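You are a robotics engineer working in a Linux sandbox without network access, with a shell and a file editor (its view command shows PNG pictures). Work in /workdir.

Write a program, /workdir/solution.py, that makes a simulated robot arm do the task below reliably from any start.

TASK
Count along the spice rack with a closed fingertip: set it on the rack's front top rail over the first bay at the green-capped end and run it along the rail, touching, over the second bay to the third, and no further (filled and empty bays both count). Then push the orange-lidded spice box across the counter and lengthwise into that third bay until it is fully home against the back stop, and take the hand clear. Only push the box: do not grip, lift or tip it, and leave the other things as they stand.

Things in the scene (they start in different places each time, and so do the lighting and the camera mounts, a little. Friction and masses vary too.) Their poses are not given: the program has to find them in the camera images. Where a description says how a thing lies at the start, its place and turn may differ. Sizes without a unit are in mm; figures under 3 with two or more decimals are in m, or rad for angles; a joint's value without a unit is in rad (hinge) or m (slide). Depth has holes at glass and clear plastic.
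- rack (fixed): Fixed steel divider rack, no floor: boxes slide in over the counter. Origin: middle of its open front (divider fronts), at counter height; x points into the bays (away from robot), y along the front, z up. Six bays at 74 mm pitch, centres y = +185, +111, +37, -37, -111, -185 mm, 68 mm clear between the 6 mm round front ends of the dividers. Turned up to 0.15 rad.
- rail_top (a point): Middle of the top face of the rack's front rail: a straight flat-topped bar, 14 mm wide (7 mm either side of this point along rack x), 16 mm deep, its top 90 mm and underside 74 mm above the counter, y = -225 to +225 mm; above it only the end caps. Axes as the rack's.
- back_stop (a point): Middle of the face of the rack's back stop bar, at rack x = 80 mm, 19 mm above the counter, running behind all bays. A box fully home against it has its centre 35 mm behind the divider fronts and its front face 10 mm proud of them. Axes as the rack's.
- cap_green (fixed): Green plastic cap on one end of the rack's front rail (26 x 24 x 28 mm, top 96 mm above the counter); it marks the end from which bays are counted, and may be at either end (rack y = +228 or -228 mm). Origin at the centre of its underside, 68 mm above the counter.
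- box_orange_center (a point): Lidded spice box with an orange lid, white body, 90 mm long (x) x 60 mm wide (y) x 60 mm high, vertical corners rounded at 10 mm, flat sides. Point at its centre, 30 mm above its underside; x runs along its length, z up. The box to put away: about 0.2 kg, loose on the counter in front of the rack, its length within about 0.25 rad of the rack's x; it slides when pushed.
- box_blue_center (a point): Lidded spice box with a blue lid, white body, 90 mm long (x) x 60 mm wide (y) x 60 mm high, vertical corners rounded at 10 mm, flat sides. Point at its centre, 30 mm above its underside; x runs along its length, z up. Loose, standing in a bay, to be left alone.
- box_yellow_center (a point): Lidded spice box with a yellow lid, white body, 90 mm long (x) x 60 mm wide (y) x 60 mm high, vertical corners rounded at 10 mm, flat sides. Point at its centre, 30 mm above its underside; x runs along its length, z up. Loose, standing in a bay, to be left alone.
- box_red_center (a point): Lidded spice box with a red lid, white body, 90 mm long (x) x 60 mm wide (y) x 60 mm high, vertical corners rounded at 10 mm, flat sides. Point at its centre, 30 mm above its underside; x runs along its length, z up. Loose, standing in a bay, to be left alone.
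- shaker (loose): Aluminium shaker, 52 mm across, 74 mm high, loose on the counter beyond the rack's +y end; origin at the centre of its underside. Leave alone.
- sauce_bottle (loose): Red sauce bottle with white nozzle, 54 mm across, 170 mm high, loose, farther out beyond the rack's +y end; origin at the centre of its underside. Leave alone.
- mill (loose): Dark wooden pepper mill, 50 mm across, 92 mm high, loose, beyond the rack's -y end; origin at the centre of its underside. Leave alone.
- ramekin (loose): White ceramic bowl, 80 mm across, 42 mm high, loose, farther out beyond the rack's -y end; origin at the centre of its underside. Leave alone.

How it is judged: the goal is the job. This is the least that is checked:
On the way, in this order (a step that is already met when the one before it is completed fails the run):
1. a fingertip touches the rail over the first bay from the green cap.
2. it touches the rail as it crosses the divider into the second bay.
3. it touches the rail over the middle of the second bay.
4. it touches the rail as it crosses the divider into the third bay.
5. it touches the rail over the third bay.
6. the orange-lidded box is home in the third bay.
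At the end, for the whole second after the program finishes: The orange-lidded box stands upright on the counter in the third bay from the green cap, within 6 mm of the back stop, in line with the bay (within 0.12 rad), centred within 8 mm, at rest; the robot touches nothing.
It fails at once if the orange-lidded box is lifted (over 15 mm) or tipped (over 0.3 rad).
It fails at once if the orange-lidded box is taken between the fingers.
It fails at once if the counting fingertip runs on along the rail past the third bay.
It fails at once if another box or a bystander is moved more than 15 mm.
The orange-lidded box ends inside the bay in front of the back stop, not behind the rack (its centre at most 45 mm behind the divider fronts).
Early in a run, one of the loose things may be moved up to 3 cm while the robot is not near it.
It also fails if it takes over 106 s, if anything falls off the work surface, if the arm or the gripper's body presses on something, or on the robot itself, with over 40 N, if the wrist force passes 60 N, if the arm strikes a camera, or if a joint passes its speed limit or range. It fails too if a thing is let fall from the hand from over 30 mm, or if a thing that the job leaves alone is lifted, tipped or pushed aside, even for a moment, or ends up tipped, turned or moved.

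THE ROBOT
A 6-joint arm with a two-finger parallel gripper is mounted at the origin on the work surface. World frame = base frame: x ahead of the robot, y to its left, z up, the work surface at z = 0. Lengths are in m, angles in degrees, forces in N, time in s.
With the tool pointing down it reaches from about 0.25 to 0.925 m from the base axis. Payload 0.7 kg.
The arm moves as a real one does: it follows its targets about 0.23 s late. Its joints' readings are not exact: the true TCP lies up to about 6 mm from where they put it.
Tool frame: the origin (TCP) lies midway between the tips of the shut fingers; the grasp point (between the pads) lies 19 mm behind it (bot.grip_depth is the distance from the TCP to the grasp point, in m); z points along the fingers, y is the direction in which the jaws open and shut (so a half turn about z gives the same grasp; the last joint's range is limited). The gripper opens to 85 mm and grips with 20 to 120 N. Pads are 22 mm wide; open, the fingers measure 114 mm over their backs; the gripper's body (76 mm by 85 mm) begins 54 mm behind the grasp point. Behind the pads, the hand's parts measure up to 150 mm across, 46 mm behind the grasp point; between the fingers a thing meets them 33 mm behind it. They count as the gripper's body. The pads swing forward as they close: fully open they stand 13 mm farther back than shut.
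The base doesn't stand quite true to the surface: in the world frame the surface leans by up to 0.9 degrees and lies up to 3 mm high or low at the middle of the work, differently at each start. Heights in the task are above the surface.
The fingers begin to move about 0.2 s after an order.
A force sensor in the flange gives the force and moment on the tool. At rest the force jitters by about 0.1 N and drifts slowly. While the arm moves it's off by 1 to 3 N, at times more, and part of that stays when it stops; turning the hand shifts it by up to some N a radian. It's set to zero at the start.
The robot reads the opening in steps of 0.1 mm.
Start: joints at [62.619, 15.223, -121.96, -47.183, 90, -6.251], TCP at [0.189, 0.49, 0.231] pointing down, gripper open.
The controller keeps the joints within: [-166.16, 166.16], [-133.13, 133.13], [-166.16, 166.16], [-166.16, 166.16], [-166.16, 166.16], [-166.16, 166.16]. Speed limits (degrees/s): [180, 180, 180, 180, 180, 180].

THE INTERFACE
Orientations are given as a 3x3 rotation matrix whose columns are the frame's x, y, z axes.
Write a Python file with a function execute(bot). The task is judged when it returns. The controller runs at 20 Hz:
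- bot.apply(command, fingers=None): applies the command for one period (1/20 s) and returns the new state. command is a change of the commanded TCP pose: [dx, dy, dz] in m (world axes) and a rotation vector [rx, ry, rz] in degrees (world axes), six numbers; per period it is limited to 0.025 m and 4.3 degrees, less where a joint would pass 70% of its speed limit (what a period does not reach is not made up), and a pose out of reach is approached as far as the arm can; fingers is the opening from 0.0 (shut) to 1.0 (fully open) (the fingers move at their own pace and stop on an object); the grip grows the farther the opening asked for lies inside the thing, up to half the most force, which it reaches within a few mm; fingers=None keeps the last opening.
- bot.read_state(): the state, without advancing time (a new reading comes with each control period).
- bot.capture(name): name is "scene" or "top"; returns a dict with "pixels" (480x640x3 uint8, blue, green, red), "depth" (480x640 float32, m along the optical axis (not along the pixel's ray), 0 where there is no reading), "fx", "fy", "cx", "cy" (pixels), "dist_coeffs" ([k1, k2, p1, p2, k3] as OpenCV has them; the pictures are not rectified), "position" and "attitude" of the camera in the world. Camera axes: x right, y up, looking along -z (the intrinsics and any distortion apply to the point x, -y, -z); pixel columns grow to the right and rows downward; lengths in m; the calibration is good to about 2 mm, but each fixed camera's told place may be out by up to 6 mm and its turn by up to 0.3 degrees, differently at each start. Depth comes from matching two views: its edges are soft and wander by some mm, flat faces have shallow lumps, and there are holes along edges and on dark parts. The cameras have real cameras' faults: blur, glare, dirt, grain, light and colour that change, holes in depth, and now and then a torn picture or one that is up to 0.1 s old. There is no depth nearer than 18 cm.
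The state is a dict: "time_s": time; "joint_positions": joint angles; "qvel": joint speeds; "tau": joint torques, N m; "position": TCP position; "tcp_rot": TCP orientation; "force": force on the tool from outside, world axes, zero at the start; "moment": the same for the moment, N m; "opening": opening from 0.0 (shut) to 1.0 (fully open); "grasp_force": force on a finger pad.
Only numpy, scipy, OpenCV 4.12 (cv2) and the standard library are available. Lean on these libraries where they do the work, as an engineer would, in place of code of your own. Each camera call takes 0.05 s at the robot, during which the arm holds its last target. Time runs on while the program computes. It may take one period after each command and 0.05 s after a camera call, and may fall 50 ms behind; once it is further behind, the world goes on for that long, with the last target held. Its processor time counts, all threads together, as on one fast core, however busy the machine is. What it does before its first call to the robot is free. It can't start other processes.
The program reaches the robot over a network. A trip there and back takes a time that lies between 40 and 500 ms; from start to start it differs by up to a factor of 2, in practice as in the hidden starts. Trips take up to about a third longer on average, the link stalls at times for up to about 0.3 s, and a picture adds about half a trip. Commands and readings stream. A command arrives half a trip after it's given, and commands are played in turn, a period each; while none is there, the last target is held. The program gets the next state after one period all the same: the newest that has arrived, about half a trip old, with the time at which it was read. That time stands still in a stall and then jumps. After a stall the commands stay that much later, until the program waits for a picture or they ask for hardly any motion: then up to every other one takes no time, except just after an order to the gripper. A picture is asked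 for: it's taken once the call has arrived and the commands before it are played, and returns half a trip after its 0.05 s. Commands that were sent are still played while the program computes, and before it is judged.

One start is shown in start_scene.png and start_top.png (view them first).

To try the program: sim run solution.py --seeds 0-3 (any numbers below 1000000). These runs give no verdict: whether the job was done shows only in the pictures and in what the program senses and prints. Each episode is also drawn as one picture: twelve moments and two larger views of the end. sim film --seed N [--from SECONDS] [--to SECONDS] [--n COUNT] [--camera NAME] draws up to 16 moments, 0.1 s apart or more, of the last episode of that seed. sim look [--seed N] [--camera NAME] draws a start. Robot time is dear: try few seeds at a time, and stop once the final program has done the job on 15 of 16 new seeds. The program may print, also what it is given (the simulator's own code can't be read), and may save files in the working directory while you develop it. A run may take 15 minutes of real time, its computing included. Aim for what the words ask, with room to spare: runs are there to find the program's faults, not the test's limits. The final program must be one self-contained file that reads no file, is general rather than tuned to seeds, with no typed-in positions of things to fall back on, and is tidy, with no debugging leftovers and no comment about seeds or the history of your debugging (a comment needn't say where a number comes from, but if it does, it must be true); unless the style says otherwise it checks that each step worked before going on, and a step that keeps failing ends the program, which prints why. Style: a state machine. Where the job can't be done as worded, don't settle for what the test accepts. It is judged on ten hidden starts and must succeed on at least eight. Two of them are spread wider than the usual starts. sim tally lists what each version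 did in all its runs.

View /workdir/start_scene.png

View /workdir/start_top.png

```bash
cd /workdir; ls -la; sim --help; sim run --help; sim film --help; sim look --help; python3 -V; nproc
```

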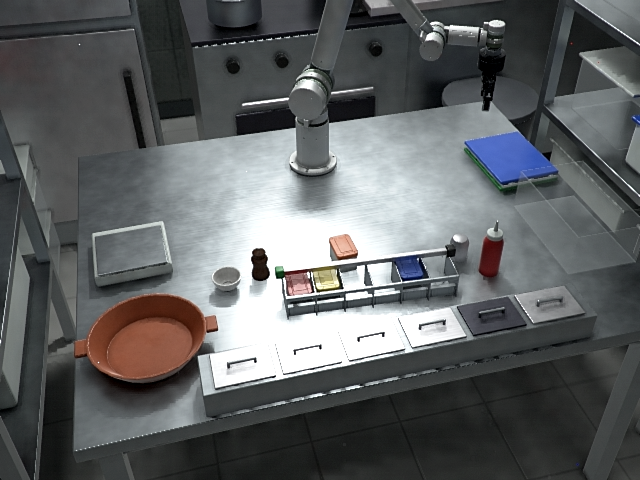

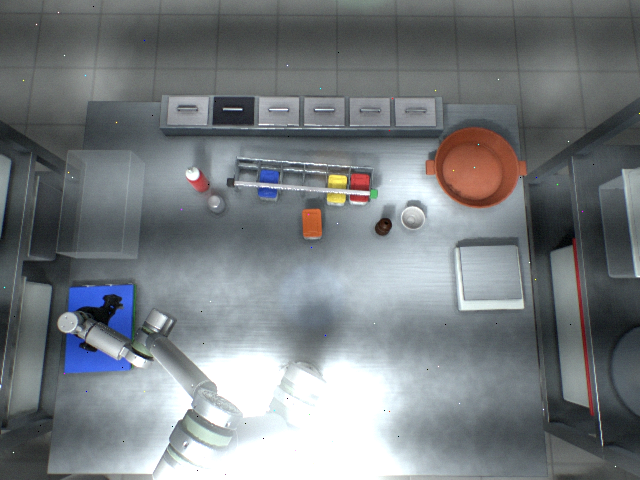

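```text
total 860
drwxr-xr-x  3 agent agent   4096 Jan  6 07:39 .
drwxr-xr-x 23 root  root    4096 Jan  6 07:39 ..
drwxr-xr-x  2 agent agent   4096 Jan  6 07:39 pics
-rw-r--r--  1 agent agent 409450 Jan  1  1970 start_scene.png
-rw-r--r--  1 agent agent 455137 Jan  1  1970 start_top.png
usage: sim [-h] {run,look,film,tally} ...

positional arguments:
  {run,look,film,tally}

options:
  -h, --help            show this help message and exit
usage: sim run [-h] [--seeds SEEDS] [--film] program

positional arguments:
  program

options:
  -h, --help     show this help message and exit
  --seeds SEEDS
  --film
usage: sim film [-h] [--seed SEED] [--from START] [--to STOP] [--n N]
                [--camera CAMERA]

options:
  -h, --help       show this help message and exit
  --seed SEED
  --from START
  --to STOP
  --n N
  --camera CAMERA
usage: sim look [-h] [--seed SEED] [--camera CAMERA]

options:
  -h, --help       show this help message and exit
  --seed SEED
  --camera CAMERA
Python 3.13.15
4
```

```bash
cd /workdir; mkdir -p data; cat > cap.py <<'E'
import numpy as np, pickle, os, time
def execute(bot):
    s=bot.read_state(); print(s, bot.grip_depth)
    out={'state':s,'top':[],'scene':[]}
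    for i in range(4):
        for n in('top','scene'):
            out[n].append(bot.capture(n)); print(n,bot.read_state()['time_s'])
    k=len(os.listdir('/workdir/data'))
    pickle.dump(out,open(f'/workdir/data/c{k}.pkl','wb'))
    print({k:v for k,v in out['top'][0].items() if k not in('pixels','depth')})
    print({k:v for k,v in out['scene'][0].items() if k not in('pixels','depth')})
E
time sim run cap.py --seeds 0; ls data pics
```

```text
seed 0: ran (3.5 s)
  peaks (forces smoothed over 0.04 s; joint_speed as a share of its limit): {'wrist_N': 0.03, 'joint_speed': 0.0}
  printed:
    {'time_s': 0.0, 'joint_positions': array([  62.61826319,   15.25243027, -121.98588573,  -47.16197682,
             90.00029374,   -6.25193047]), 'qvel': array([ 0.01242196, -0.00143504, -0.05773357,  0.0270896 , -0.04538599,
           -0.01314273]), 'tau': array([-3.27695136e-02, -2.16202536e+01,  9.15203207e+00, -2.52831731e+00,
           -4.39320636e-03,  4.68350926e-03]), 'position': array([0.18911765, 0.48941551, 0.23079531]), 'tcp_rot': array([[ 3.60481694e-01,  9.32766084e-01, -6.17331442e-04],
           [ 9.32765349e-01, -3.60482191e-01, -1.18073558e-03],
           [-1.32388709e-03, -1.50191816e-04, -9.99999112e-01]]), 'force': array([0., 0., 0.]), 'moment': array([-7.46959113e-05, -1.05099534e-03,  6.35758009e-04]), 'grasp_force': 0.0, 'opening': 0.9998360655737705} 0.0187
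    top 0.2
    scene 0.475
    top 0.75
    scene 1.025
    top 1.3
    scene 1.575
    top 1.85
    scene 2.125
    {'fx': 489.59, 'fy': 489.59, 'cx': 316.41, 'cy': 217.19, 'dist_coeffs': array([0., 0., 0., 0., 0.]), 'position': array([ 0.21049626, -0.08827764,  1.59983814]), 'attitude': array([[ 0.01977584,  0.97935321, -0.20118701],
           [-0.99979274,  0.0183975 , -0.0087187 ],
           [-0.00483735,  0.20131774,  0.97951405]])}
    {'fx': 707.3, 'fy': 707.3, 'cx': 329.0, 'cy': 248.4, 'dist_coeffs': array([0.0956, 0.    , 0.    , 0.    , 0.    ]), 'position': array([ 1.97756843, -0.47644804,  1.29229515]), 'attitude': array([[ 0.25322428, -0.60713049,  0.75317331],
           [ 0.96729821,  0.1471938 , -0.20656274],
           [ 0.01454809,  0.78084989,  0.62454927]])}
1 run
data:
c0.pkl

pics:

real	0m8.337s
user	0m0.025s
sys	0m0.004s
```

```bash
cd /workdir; sed -i 's/print(s, bot.grip_depth)/pass/; s/; print(n,bot.read_state()\[.time_s.\])//' cap.py; sim run cap.py --seeds 1-7 | grep -v '^  *\[' ; ls data pics; sim tally
```

```text
seed 1: ran (4.01 s)
  peaks (forces smoothed over 0.04 s; joint_speed as a share of its limit): {'wrist_N': 0.02, 'joint_speed': 0.0}
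  printed:
    {'fx': 489.59, 'fy': 489.59, 'cx': 316.41, 'cy': 217.19, 'dist_coeffs': array([0., 0., 0., 0., 0.]), 'position': array([ 0.2290717 , -0.0529466 ,  1.58272607]), 'attitude': array([[-8.74394501e-02,  9.77035313e-01, -1.94309908e-01],
    {'fx': 707.3, 'fy': 707.3, 'cx': 329.0, 'cy': 248.4, 'dist_coeffs': array([0.0956, 0.    , 0.    , 0.    , 0.    ]), 'position': array([ 1.97734385, -0.44383749,  1.27602908]), 'attitude': array([[ 0.26061681, -0.60818532,  0.74979297],
seed 2: ran (4.49 s)
  peaks (forces smoothed over 0.04 s; joint_speed as a share of its limit): {'wrist_N': 0.02, 'joint_speed': 0.0}
  printed:
    {'fx': 489.59, 'fy': 489.59, 'cx': 316.41, 'cy': 217.19, 'dist_coeffs': array([0., 0., 0., 0., 0.]), 'position': array([ 0.20307683, -0.0993439 ,  1.57864793]), 'attitude': array([[ 0.11018778,  0.97246921, -0.2053346 ],
    {'fx': 707.3, 'fy': 707.3, 'cx': 329.0, 'cy': 248.4, 'dist_coeffs': array([0.0956, 0.    , 0.    , 0.    , 0.    ]), 'position': array([ 1.94634661, -0.45280606,  1.28712721]), 'attitude': array([[ 0.24842663, -0.61398427,  0.7492046 ],
seed 3: ran (3.62 s)
  peaks (forces smoothed over 0.04 s; joint_speed as a share of its limit): {'wrist_N': 0.02, 'joint_speed': 0.0}
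  printed:
    {'fx': 489.59, 'fy': 489.59, 'cx': 316.41, 'cy': 217.19, 'dist_coeffs': array([0., 0., 0., 0., 0.]), 'position': array([ 0.2121892 , -0.09337148,  1.60630669]), 'attitude': array([[ 0.01478345,  0.98242914, -0.18604956],
    {'fx': 707.3, 'fy': 707.3, 'cx': 329.0, 'cy': 248.4, 'dist_coeffs': array([0.0956, 0.    , 0.    , 0.    , 0.    ]), 'position': array([ 1.94743777, -0.44521666,  1.30595538]), 'attitude': array([[ 0.24302149, -0.61925197,  0.7466375 ],
seed 4: ran (4.9 s)
  peaks (forces smoothed over 0.04 s; joint_speed as a share of its limit): {'wrist_N': 0.02, 'joint_speed': 0.0}
  printed:
    {'fx': 489.59, 'fy': 489.59, 'cx': 316.41, 'cy': 217.19, 'dist_coeffs': array([0., 0., 0., 0., 0.]), 'position': array([ 0.24027654, -0.07917214,  1.60844493]), 'attitude': array([[-0.02928011,  0.98068884, -0.19337028],
    {'fx': 707.3, 'fy': 707.3, 'cx': 329.0, 'cy': 248.4, 'dist_coeffs': array([0.0956, 0.    , 0.    , 0.    , 0.    ]), 'position': array([ 2.00152203, -0.445581  ,  1.27388806]), 'attitude': array([[ 0.22974245, -0.58736865,  0.77602608],
seed 5: ran (3.85 s)
  peaks (forces smoothed over 0.04 s; joint_speed as a share of its limit): {'wrist_N': 0.02, 'joint_speed': 0.0}
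  printed:
    {'fx': 489.59, 'fy': 489.59, 'cx': 316.41, 'cy': 217.19, 'dist_coeffs': array([0., 0., 0., 0., 0.]), 'position': array([ 0.21372689, -0.09594553,  1.60953967]), 'attitude': array([[-0.0068635 ,  0.98075734, -0.19511005],
    {'fx': 707.3, 'fy': 707.3, 'cx': 329.0, 'cy': 248.4, 'dist_coeffs': array([0.0956, 0.    , 0.    , 0.    , 0.    ]), 'position': array([ 1.98975813, -0.46104308,  1.28369975]), 'attitude': array([[ 0.24156828, -0.60341244,  0.75995933],
seed 6: ran (3.57 s)
  peaks (forces smoothed over 0.04 s; joint_speed as a share of its limit): {'wrist_N': 0.02, 'joint_speed': 0.0}
  printed:
    {'fx': 489.59, 'fy': 489.59, 'cx': 316.41, 'cy': 217.19, 'dist_coeffs': array([0., 0., 0., 0., 0.]), 'position': array([ 0.22197052, -0.07441673,  1.5829859 ]), 'attitude': array([[-0.01012684,  0.97830023, -0.20694472],
    {'fx': 707.3, 'fy': 707.3, 'cx': 329.0, 'cy': 248.4, 'dist_coeffs': array([0.0956, 0.    , 0.    , 0.    , 0.    ]), 'position': array([ 1.99309119, -0.44105157,  1.28414912]), 'attitude': array([[ 0.22936003, -0.6064525 ,  0.76132079],
seed 7: ran (4.43 s)
  peaks (forces smoothed over 0.04 s; joint_speed as a share of its limit): {'wrist_N': 0.02, 'joint_speed': 0.0}
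  printed:
    {'fx': 489.59, 'fy': 489.59, 'cx': 316.41, 'cy': 217.19, 'dist_coeffs': array([0., 0., 0., 0., 0.]), 'position': array([ 0.18314785, -0.09437033,  1.58640571]), 'attitude': array([[ 0.08921531,  0.970656  , -0.22331047],
    {'fx': 707.3, 'fy': 707.3, 'cx': 329.0, 'cy': 248.4, 'dist_coeffs': array([0.0956, 0.    , 0.    , 0.    , 0.    ]), 'position': array([ 1.94344727, -0.47468698,  1.27511428]), 'attitude': array([[ 0.27659589, -0.60501135,  0.74662975],
7 run
data:
c0.pkl
c1.pkl
c2.pkl
c3.pkl
c4.pkl
c5.pkl
c6.pkl
c7.pkl

pics:
version 1, cap.py: 1 runs, on seeds 0; peak wrist force 0 N, highest fall 0 mm, largest shift of a thing to be left alone 0 mm
version 2, cap.py: 7 runs, on seeds 1-7; peak wrist force 0 N, highest fall 0 mm, largest shift of a thing to be left alone 0 mm
The program as it stands hasn't run.
```

```bash
cd /workdir; cat > viz.py <<'E'
import numpy as np, pickle, cv2
def cloud(c):
    h,w=c['depth'].shape
    u,v=np.meshgrid(np.arange(w,dtype=float),np.arange(h,dtype=float))
    K=np.array([[c['fx'],0,c['cx']],[0,c['fy'],c['cy']],[0,0,1]])
    n=cv2.undistortPoints(np.stack([u,v],-1).reshape(-1,1,2),K,c['dist_coeffs']).reshape(h,w,2)
    r=np.stack([n[...,0],-n[...,1],-np.ones((h,w))],-1)@c['attitude'].T
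    return c['position']+r*c['depth'][...,None]
if __name__=='__main__':
  for name,(x0,x1,y0,y1) in dict(top=(170,450,130,280),scene=(220,500,190,340)).items():
    rows=[]
    for k in range(8):
        d=pickle.load(open(f'data/c{k}.pkl','rb'));c=d[name][0]
        P=cloud(c); z=P[...,2]
        zi=cv2.applyColorMap(np.clip((z+0.01)/0.12*255,0,255).astype(np.uint8),cv2.COLORMAP_TURBO); zi[c['depth']==0]=0
        rows.append(cv2.resize(np.hstack([c['pixels'][y0:y1,x0:x1],zi[y0:y1,x0:x1]]),None,fx=3,fy=3,interpolation=cv2.INTER_CUBIC))
    cv2.imwrite(f'v_{name}0.png',np.vstack(rows[:4]));cv2.imwrite(f'v_{name}1.png',np.vstack(rows[4:]))
E
python3 viz.py
```

View /workdir/v_top0.png

View /workdir/v_top1.png

View /workdir/v_scene0.png

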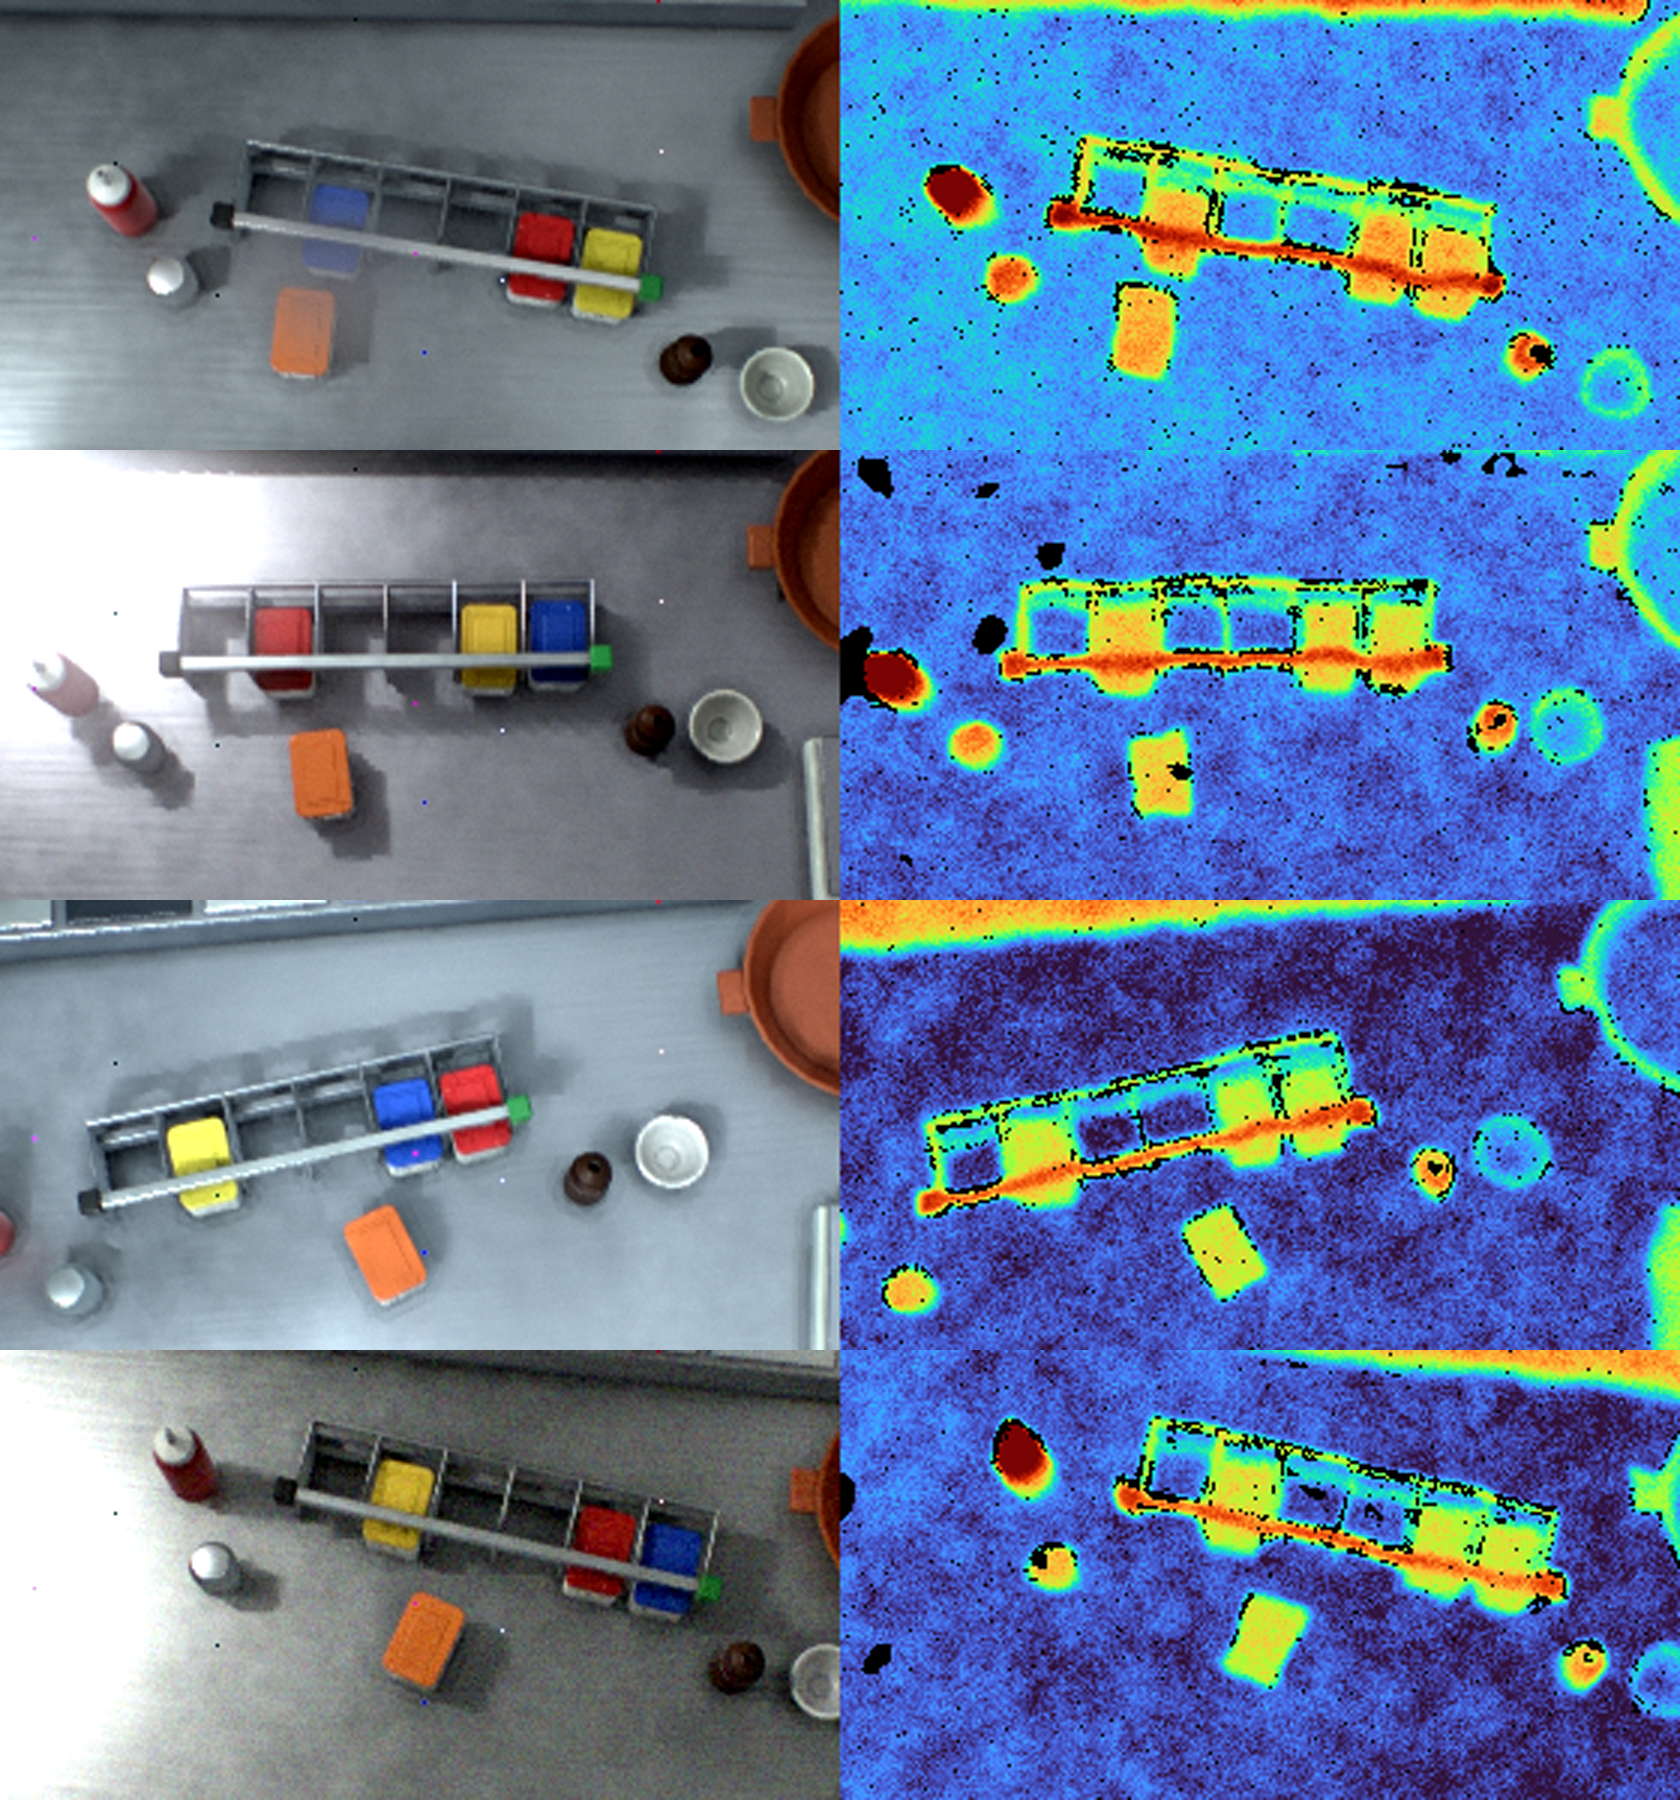

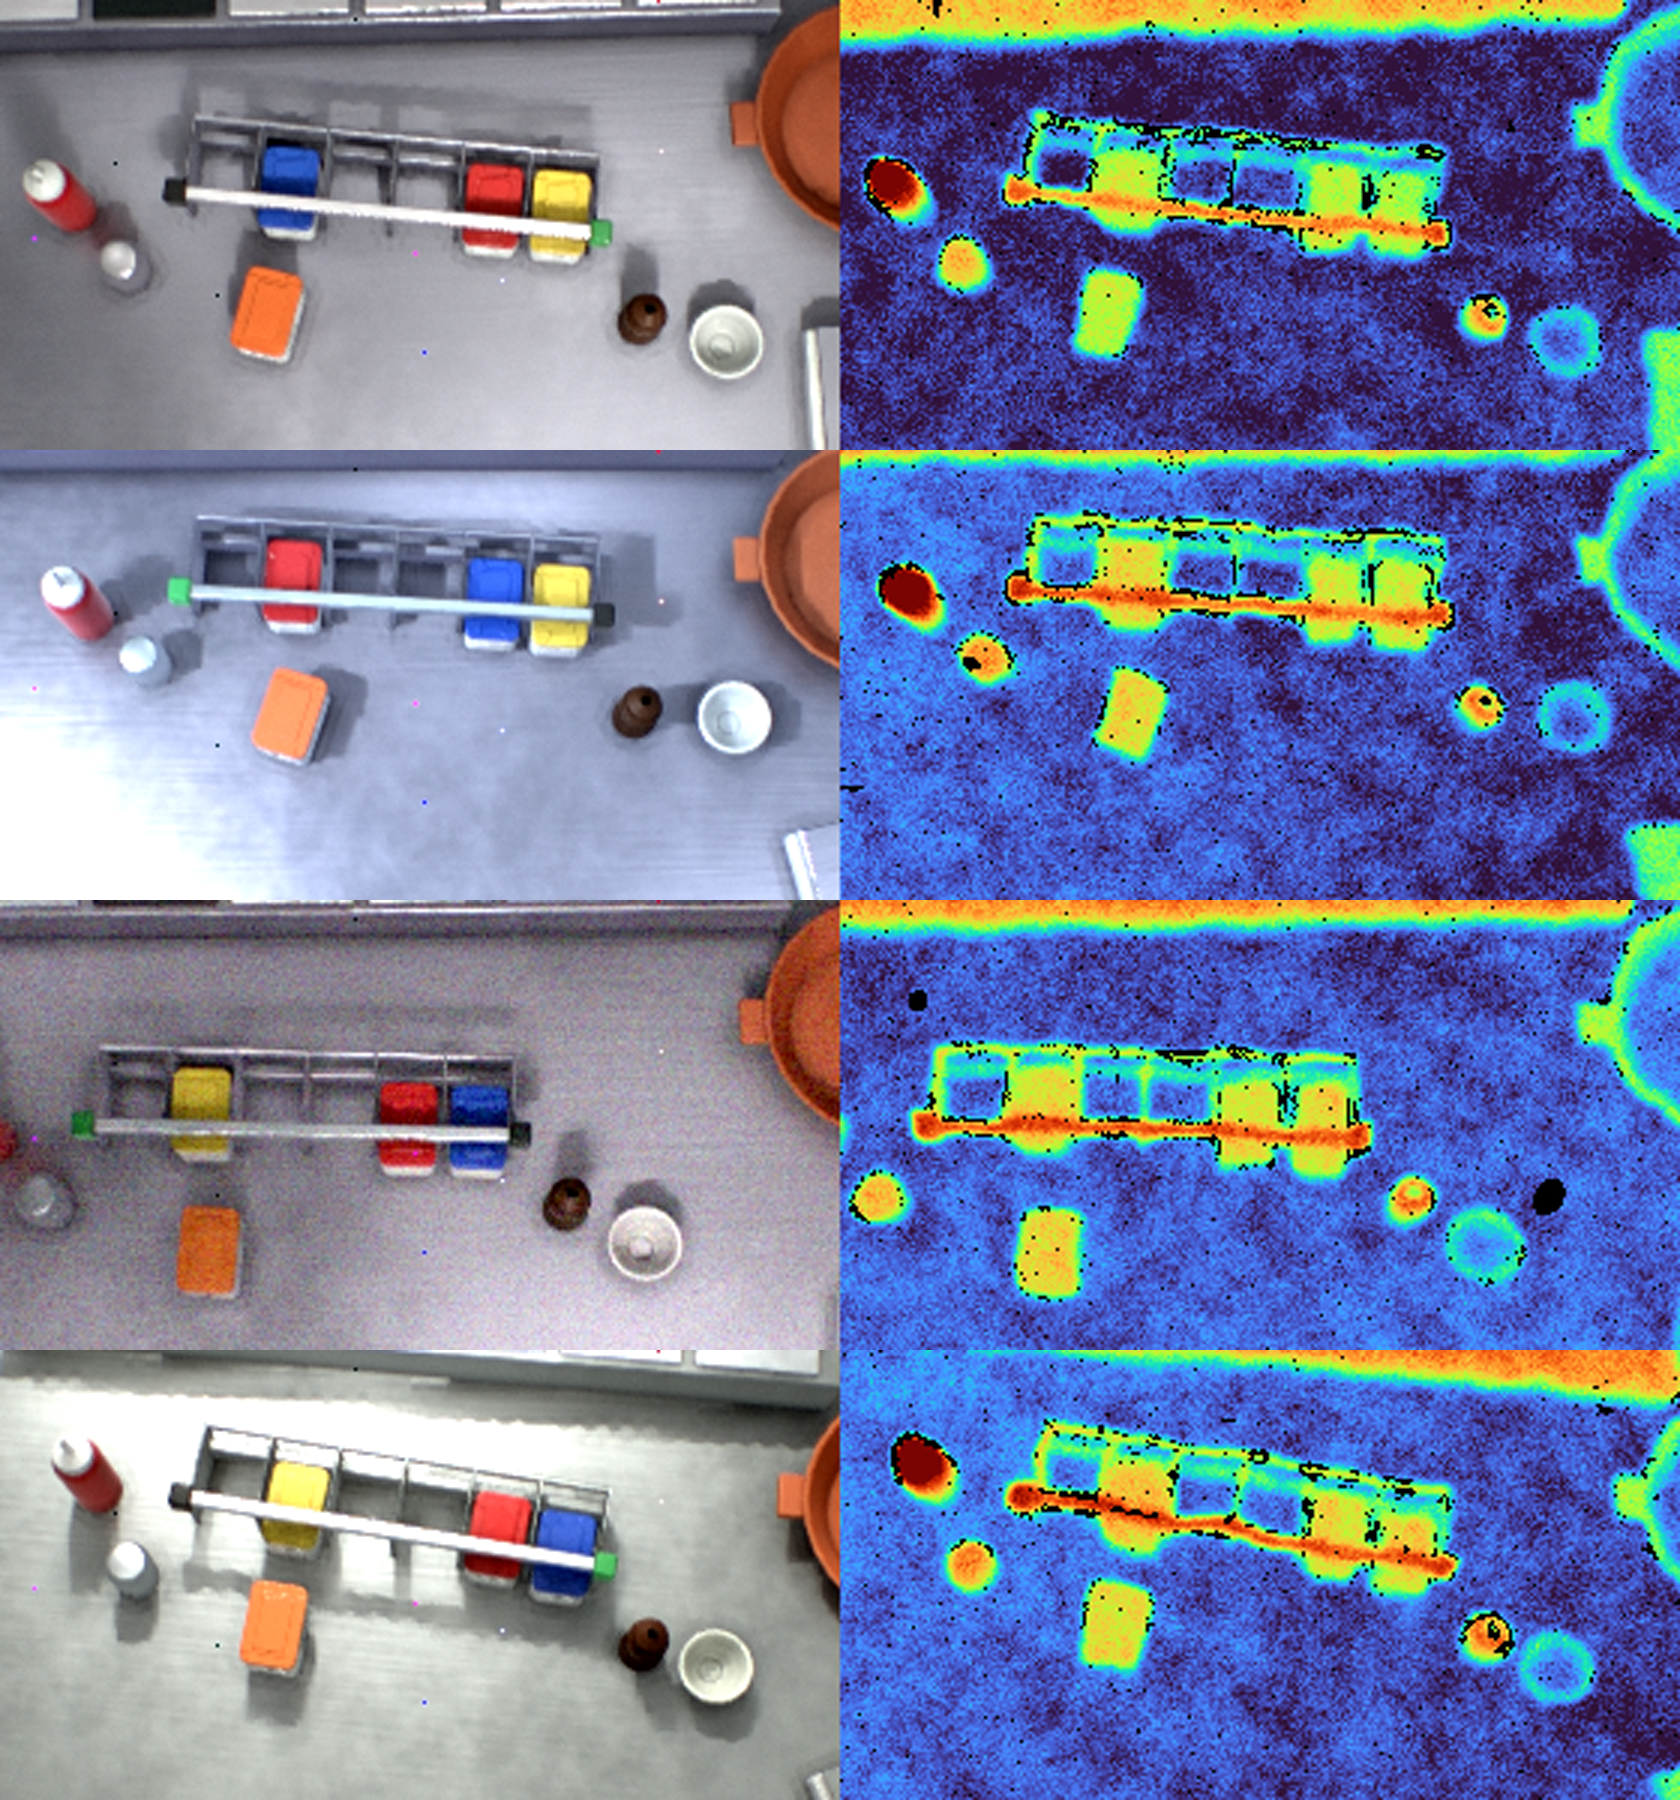

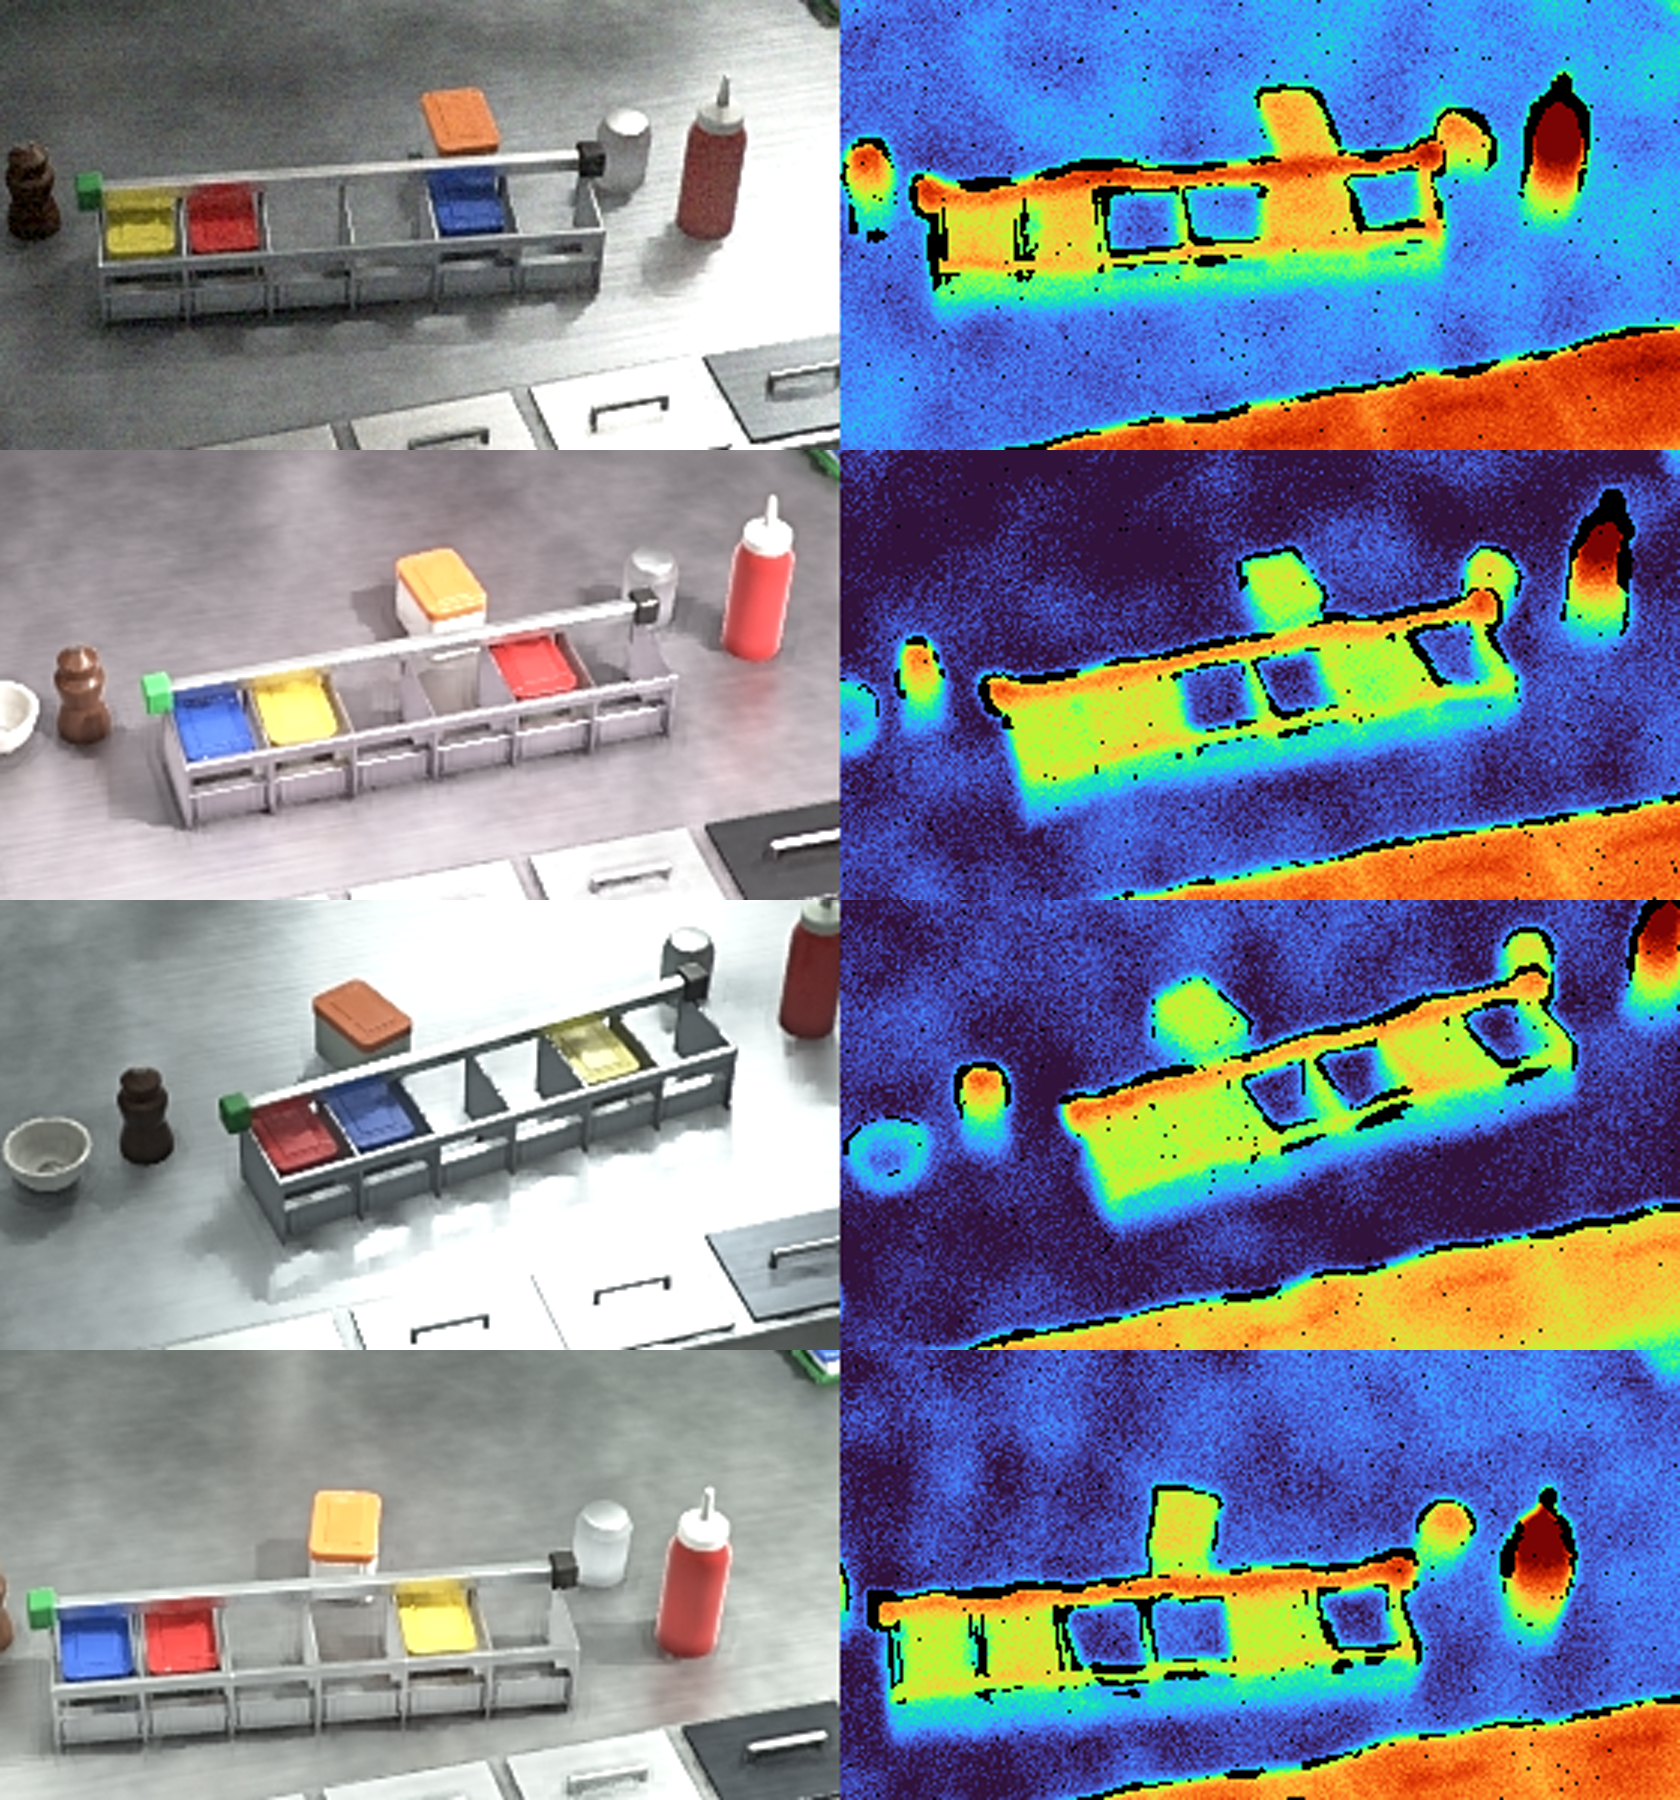

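```bash
cd /workdir; sim look --seed 0 --camera nope; sim look --seed 0; ls pics
cat > an1.py <<'E'
import numpy as np,pickle,cv2
from viz import cloud
for k in range(8):
    d=pickle.load(open(f'data/c{k}.pkl','rb'))
    for n in('top','scene'):
      for c in d[n][:2]:
        P=cloud(c);ok=(c['depth']>0)&(P[...,0]>.25)&(P[...,0]<.8)&(abs(P[...,1])<.4)&(abs(P[...,2])<.03)
        Q=P[ok];A=np.c_[Q[:,0]-.6,Q[:,1],np.ones(len(Q))];m=np.ones(len(Q),bool)
        for i in range(5):
            w=np.linalg.lstsq(A[m],Q[m,2],rcond=None)[0];r=Q[:,2]-A@w;m=abs(r)<2.5*r[m].std()
        print(k,n,np.degrees(w[:2]).round(2),round(w[2]*1e3,1),round(r[m].std()*1e3,1))
E
python3 an1.py
```

```text
picture: /workdir/pics/look_2.png
look_2.png
0 top [-0.24  0.54] 13.6 4.5
0 top [-0.12  0.51] 13.6 4.5
0 scene [-0.07  0.65] 10.4 5.4
0 scene [-0.03  0.81] 10.2 5.0
1 top [0.75 0.03] 6.7 4.6
1 top [ 0.73 -0.08] 6.6 4.6
1 scene [1.   0.13] -2.1 5.2
1 scene [0.83 0.03] -3.1 5.3
2 top [-0.83  0.17] -2.0 4.6
2 top [-0.82  0.12] -2.0 4.6
2 scene [-0.58 -0.01] -6.1 4.9
2 scene [-0.4   0.05] -6.2 5.2
3 top [0.14 0.59] -0.1 4.6
3 top [0.19 0.52] -0.0 4.5
3 scene [0.13 0.84] 0.7 5.2
3 scene [0.35 0.84] 1.6 5.4
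4 top [-0.5  -0.05] -5.8 4.6
4 top [-0.56 -0.05] -5.7 4.7
4 scene [-0.44 -0.08] 14.6 4.8
4 scene [-0.42 -0.24] 15.0 4.9
5 top [0.14 0.78] 1.5 4.7
5 top [0.13 0.83] 1.9 4.6
5 scene [0.4  0.61] 6.5 5.0
5 scene [0.35 0.54] 7.1 5.6
6 top [-0.54 -0.08] 2.3 4.6
6 top [-0.49  0.05] 2.5 4.5
6 scene [-0.69  0.21] 1.9 4.9
6 scene [-0.61  0.35] 2.2 4.6
7 top [0.63 0.66] 3.0 4.6
7 top [0.7  0.61] 3.0 4.6
7 scene [0.37 0.74] 10.7 4.7
7 scene [0.53 0.68] 10.9 5.0
refused: cameras: scene, top
```

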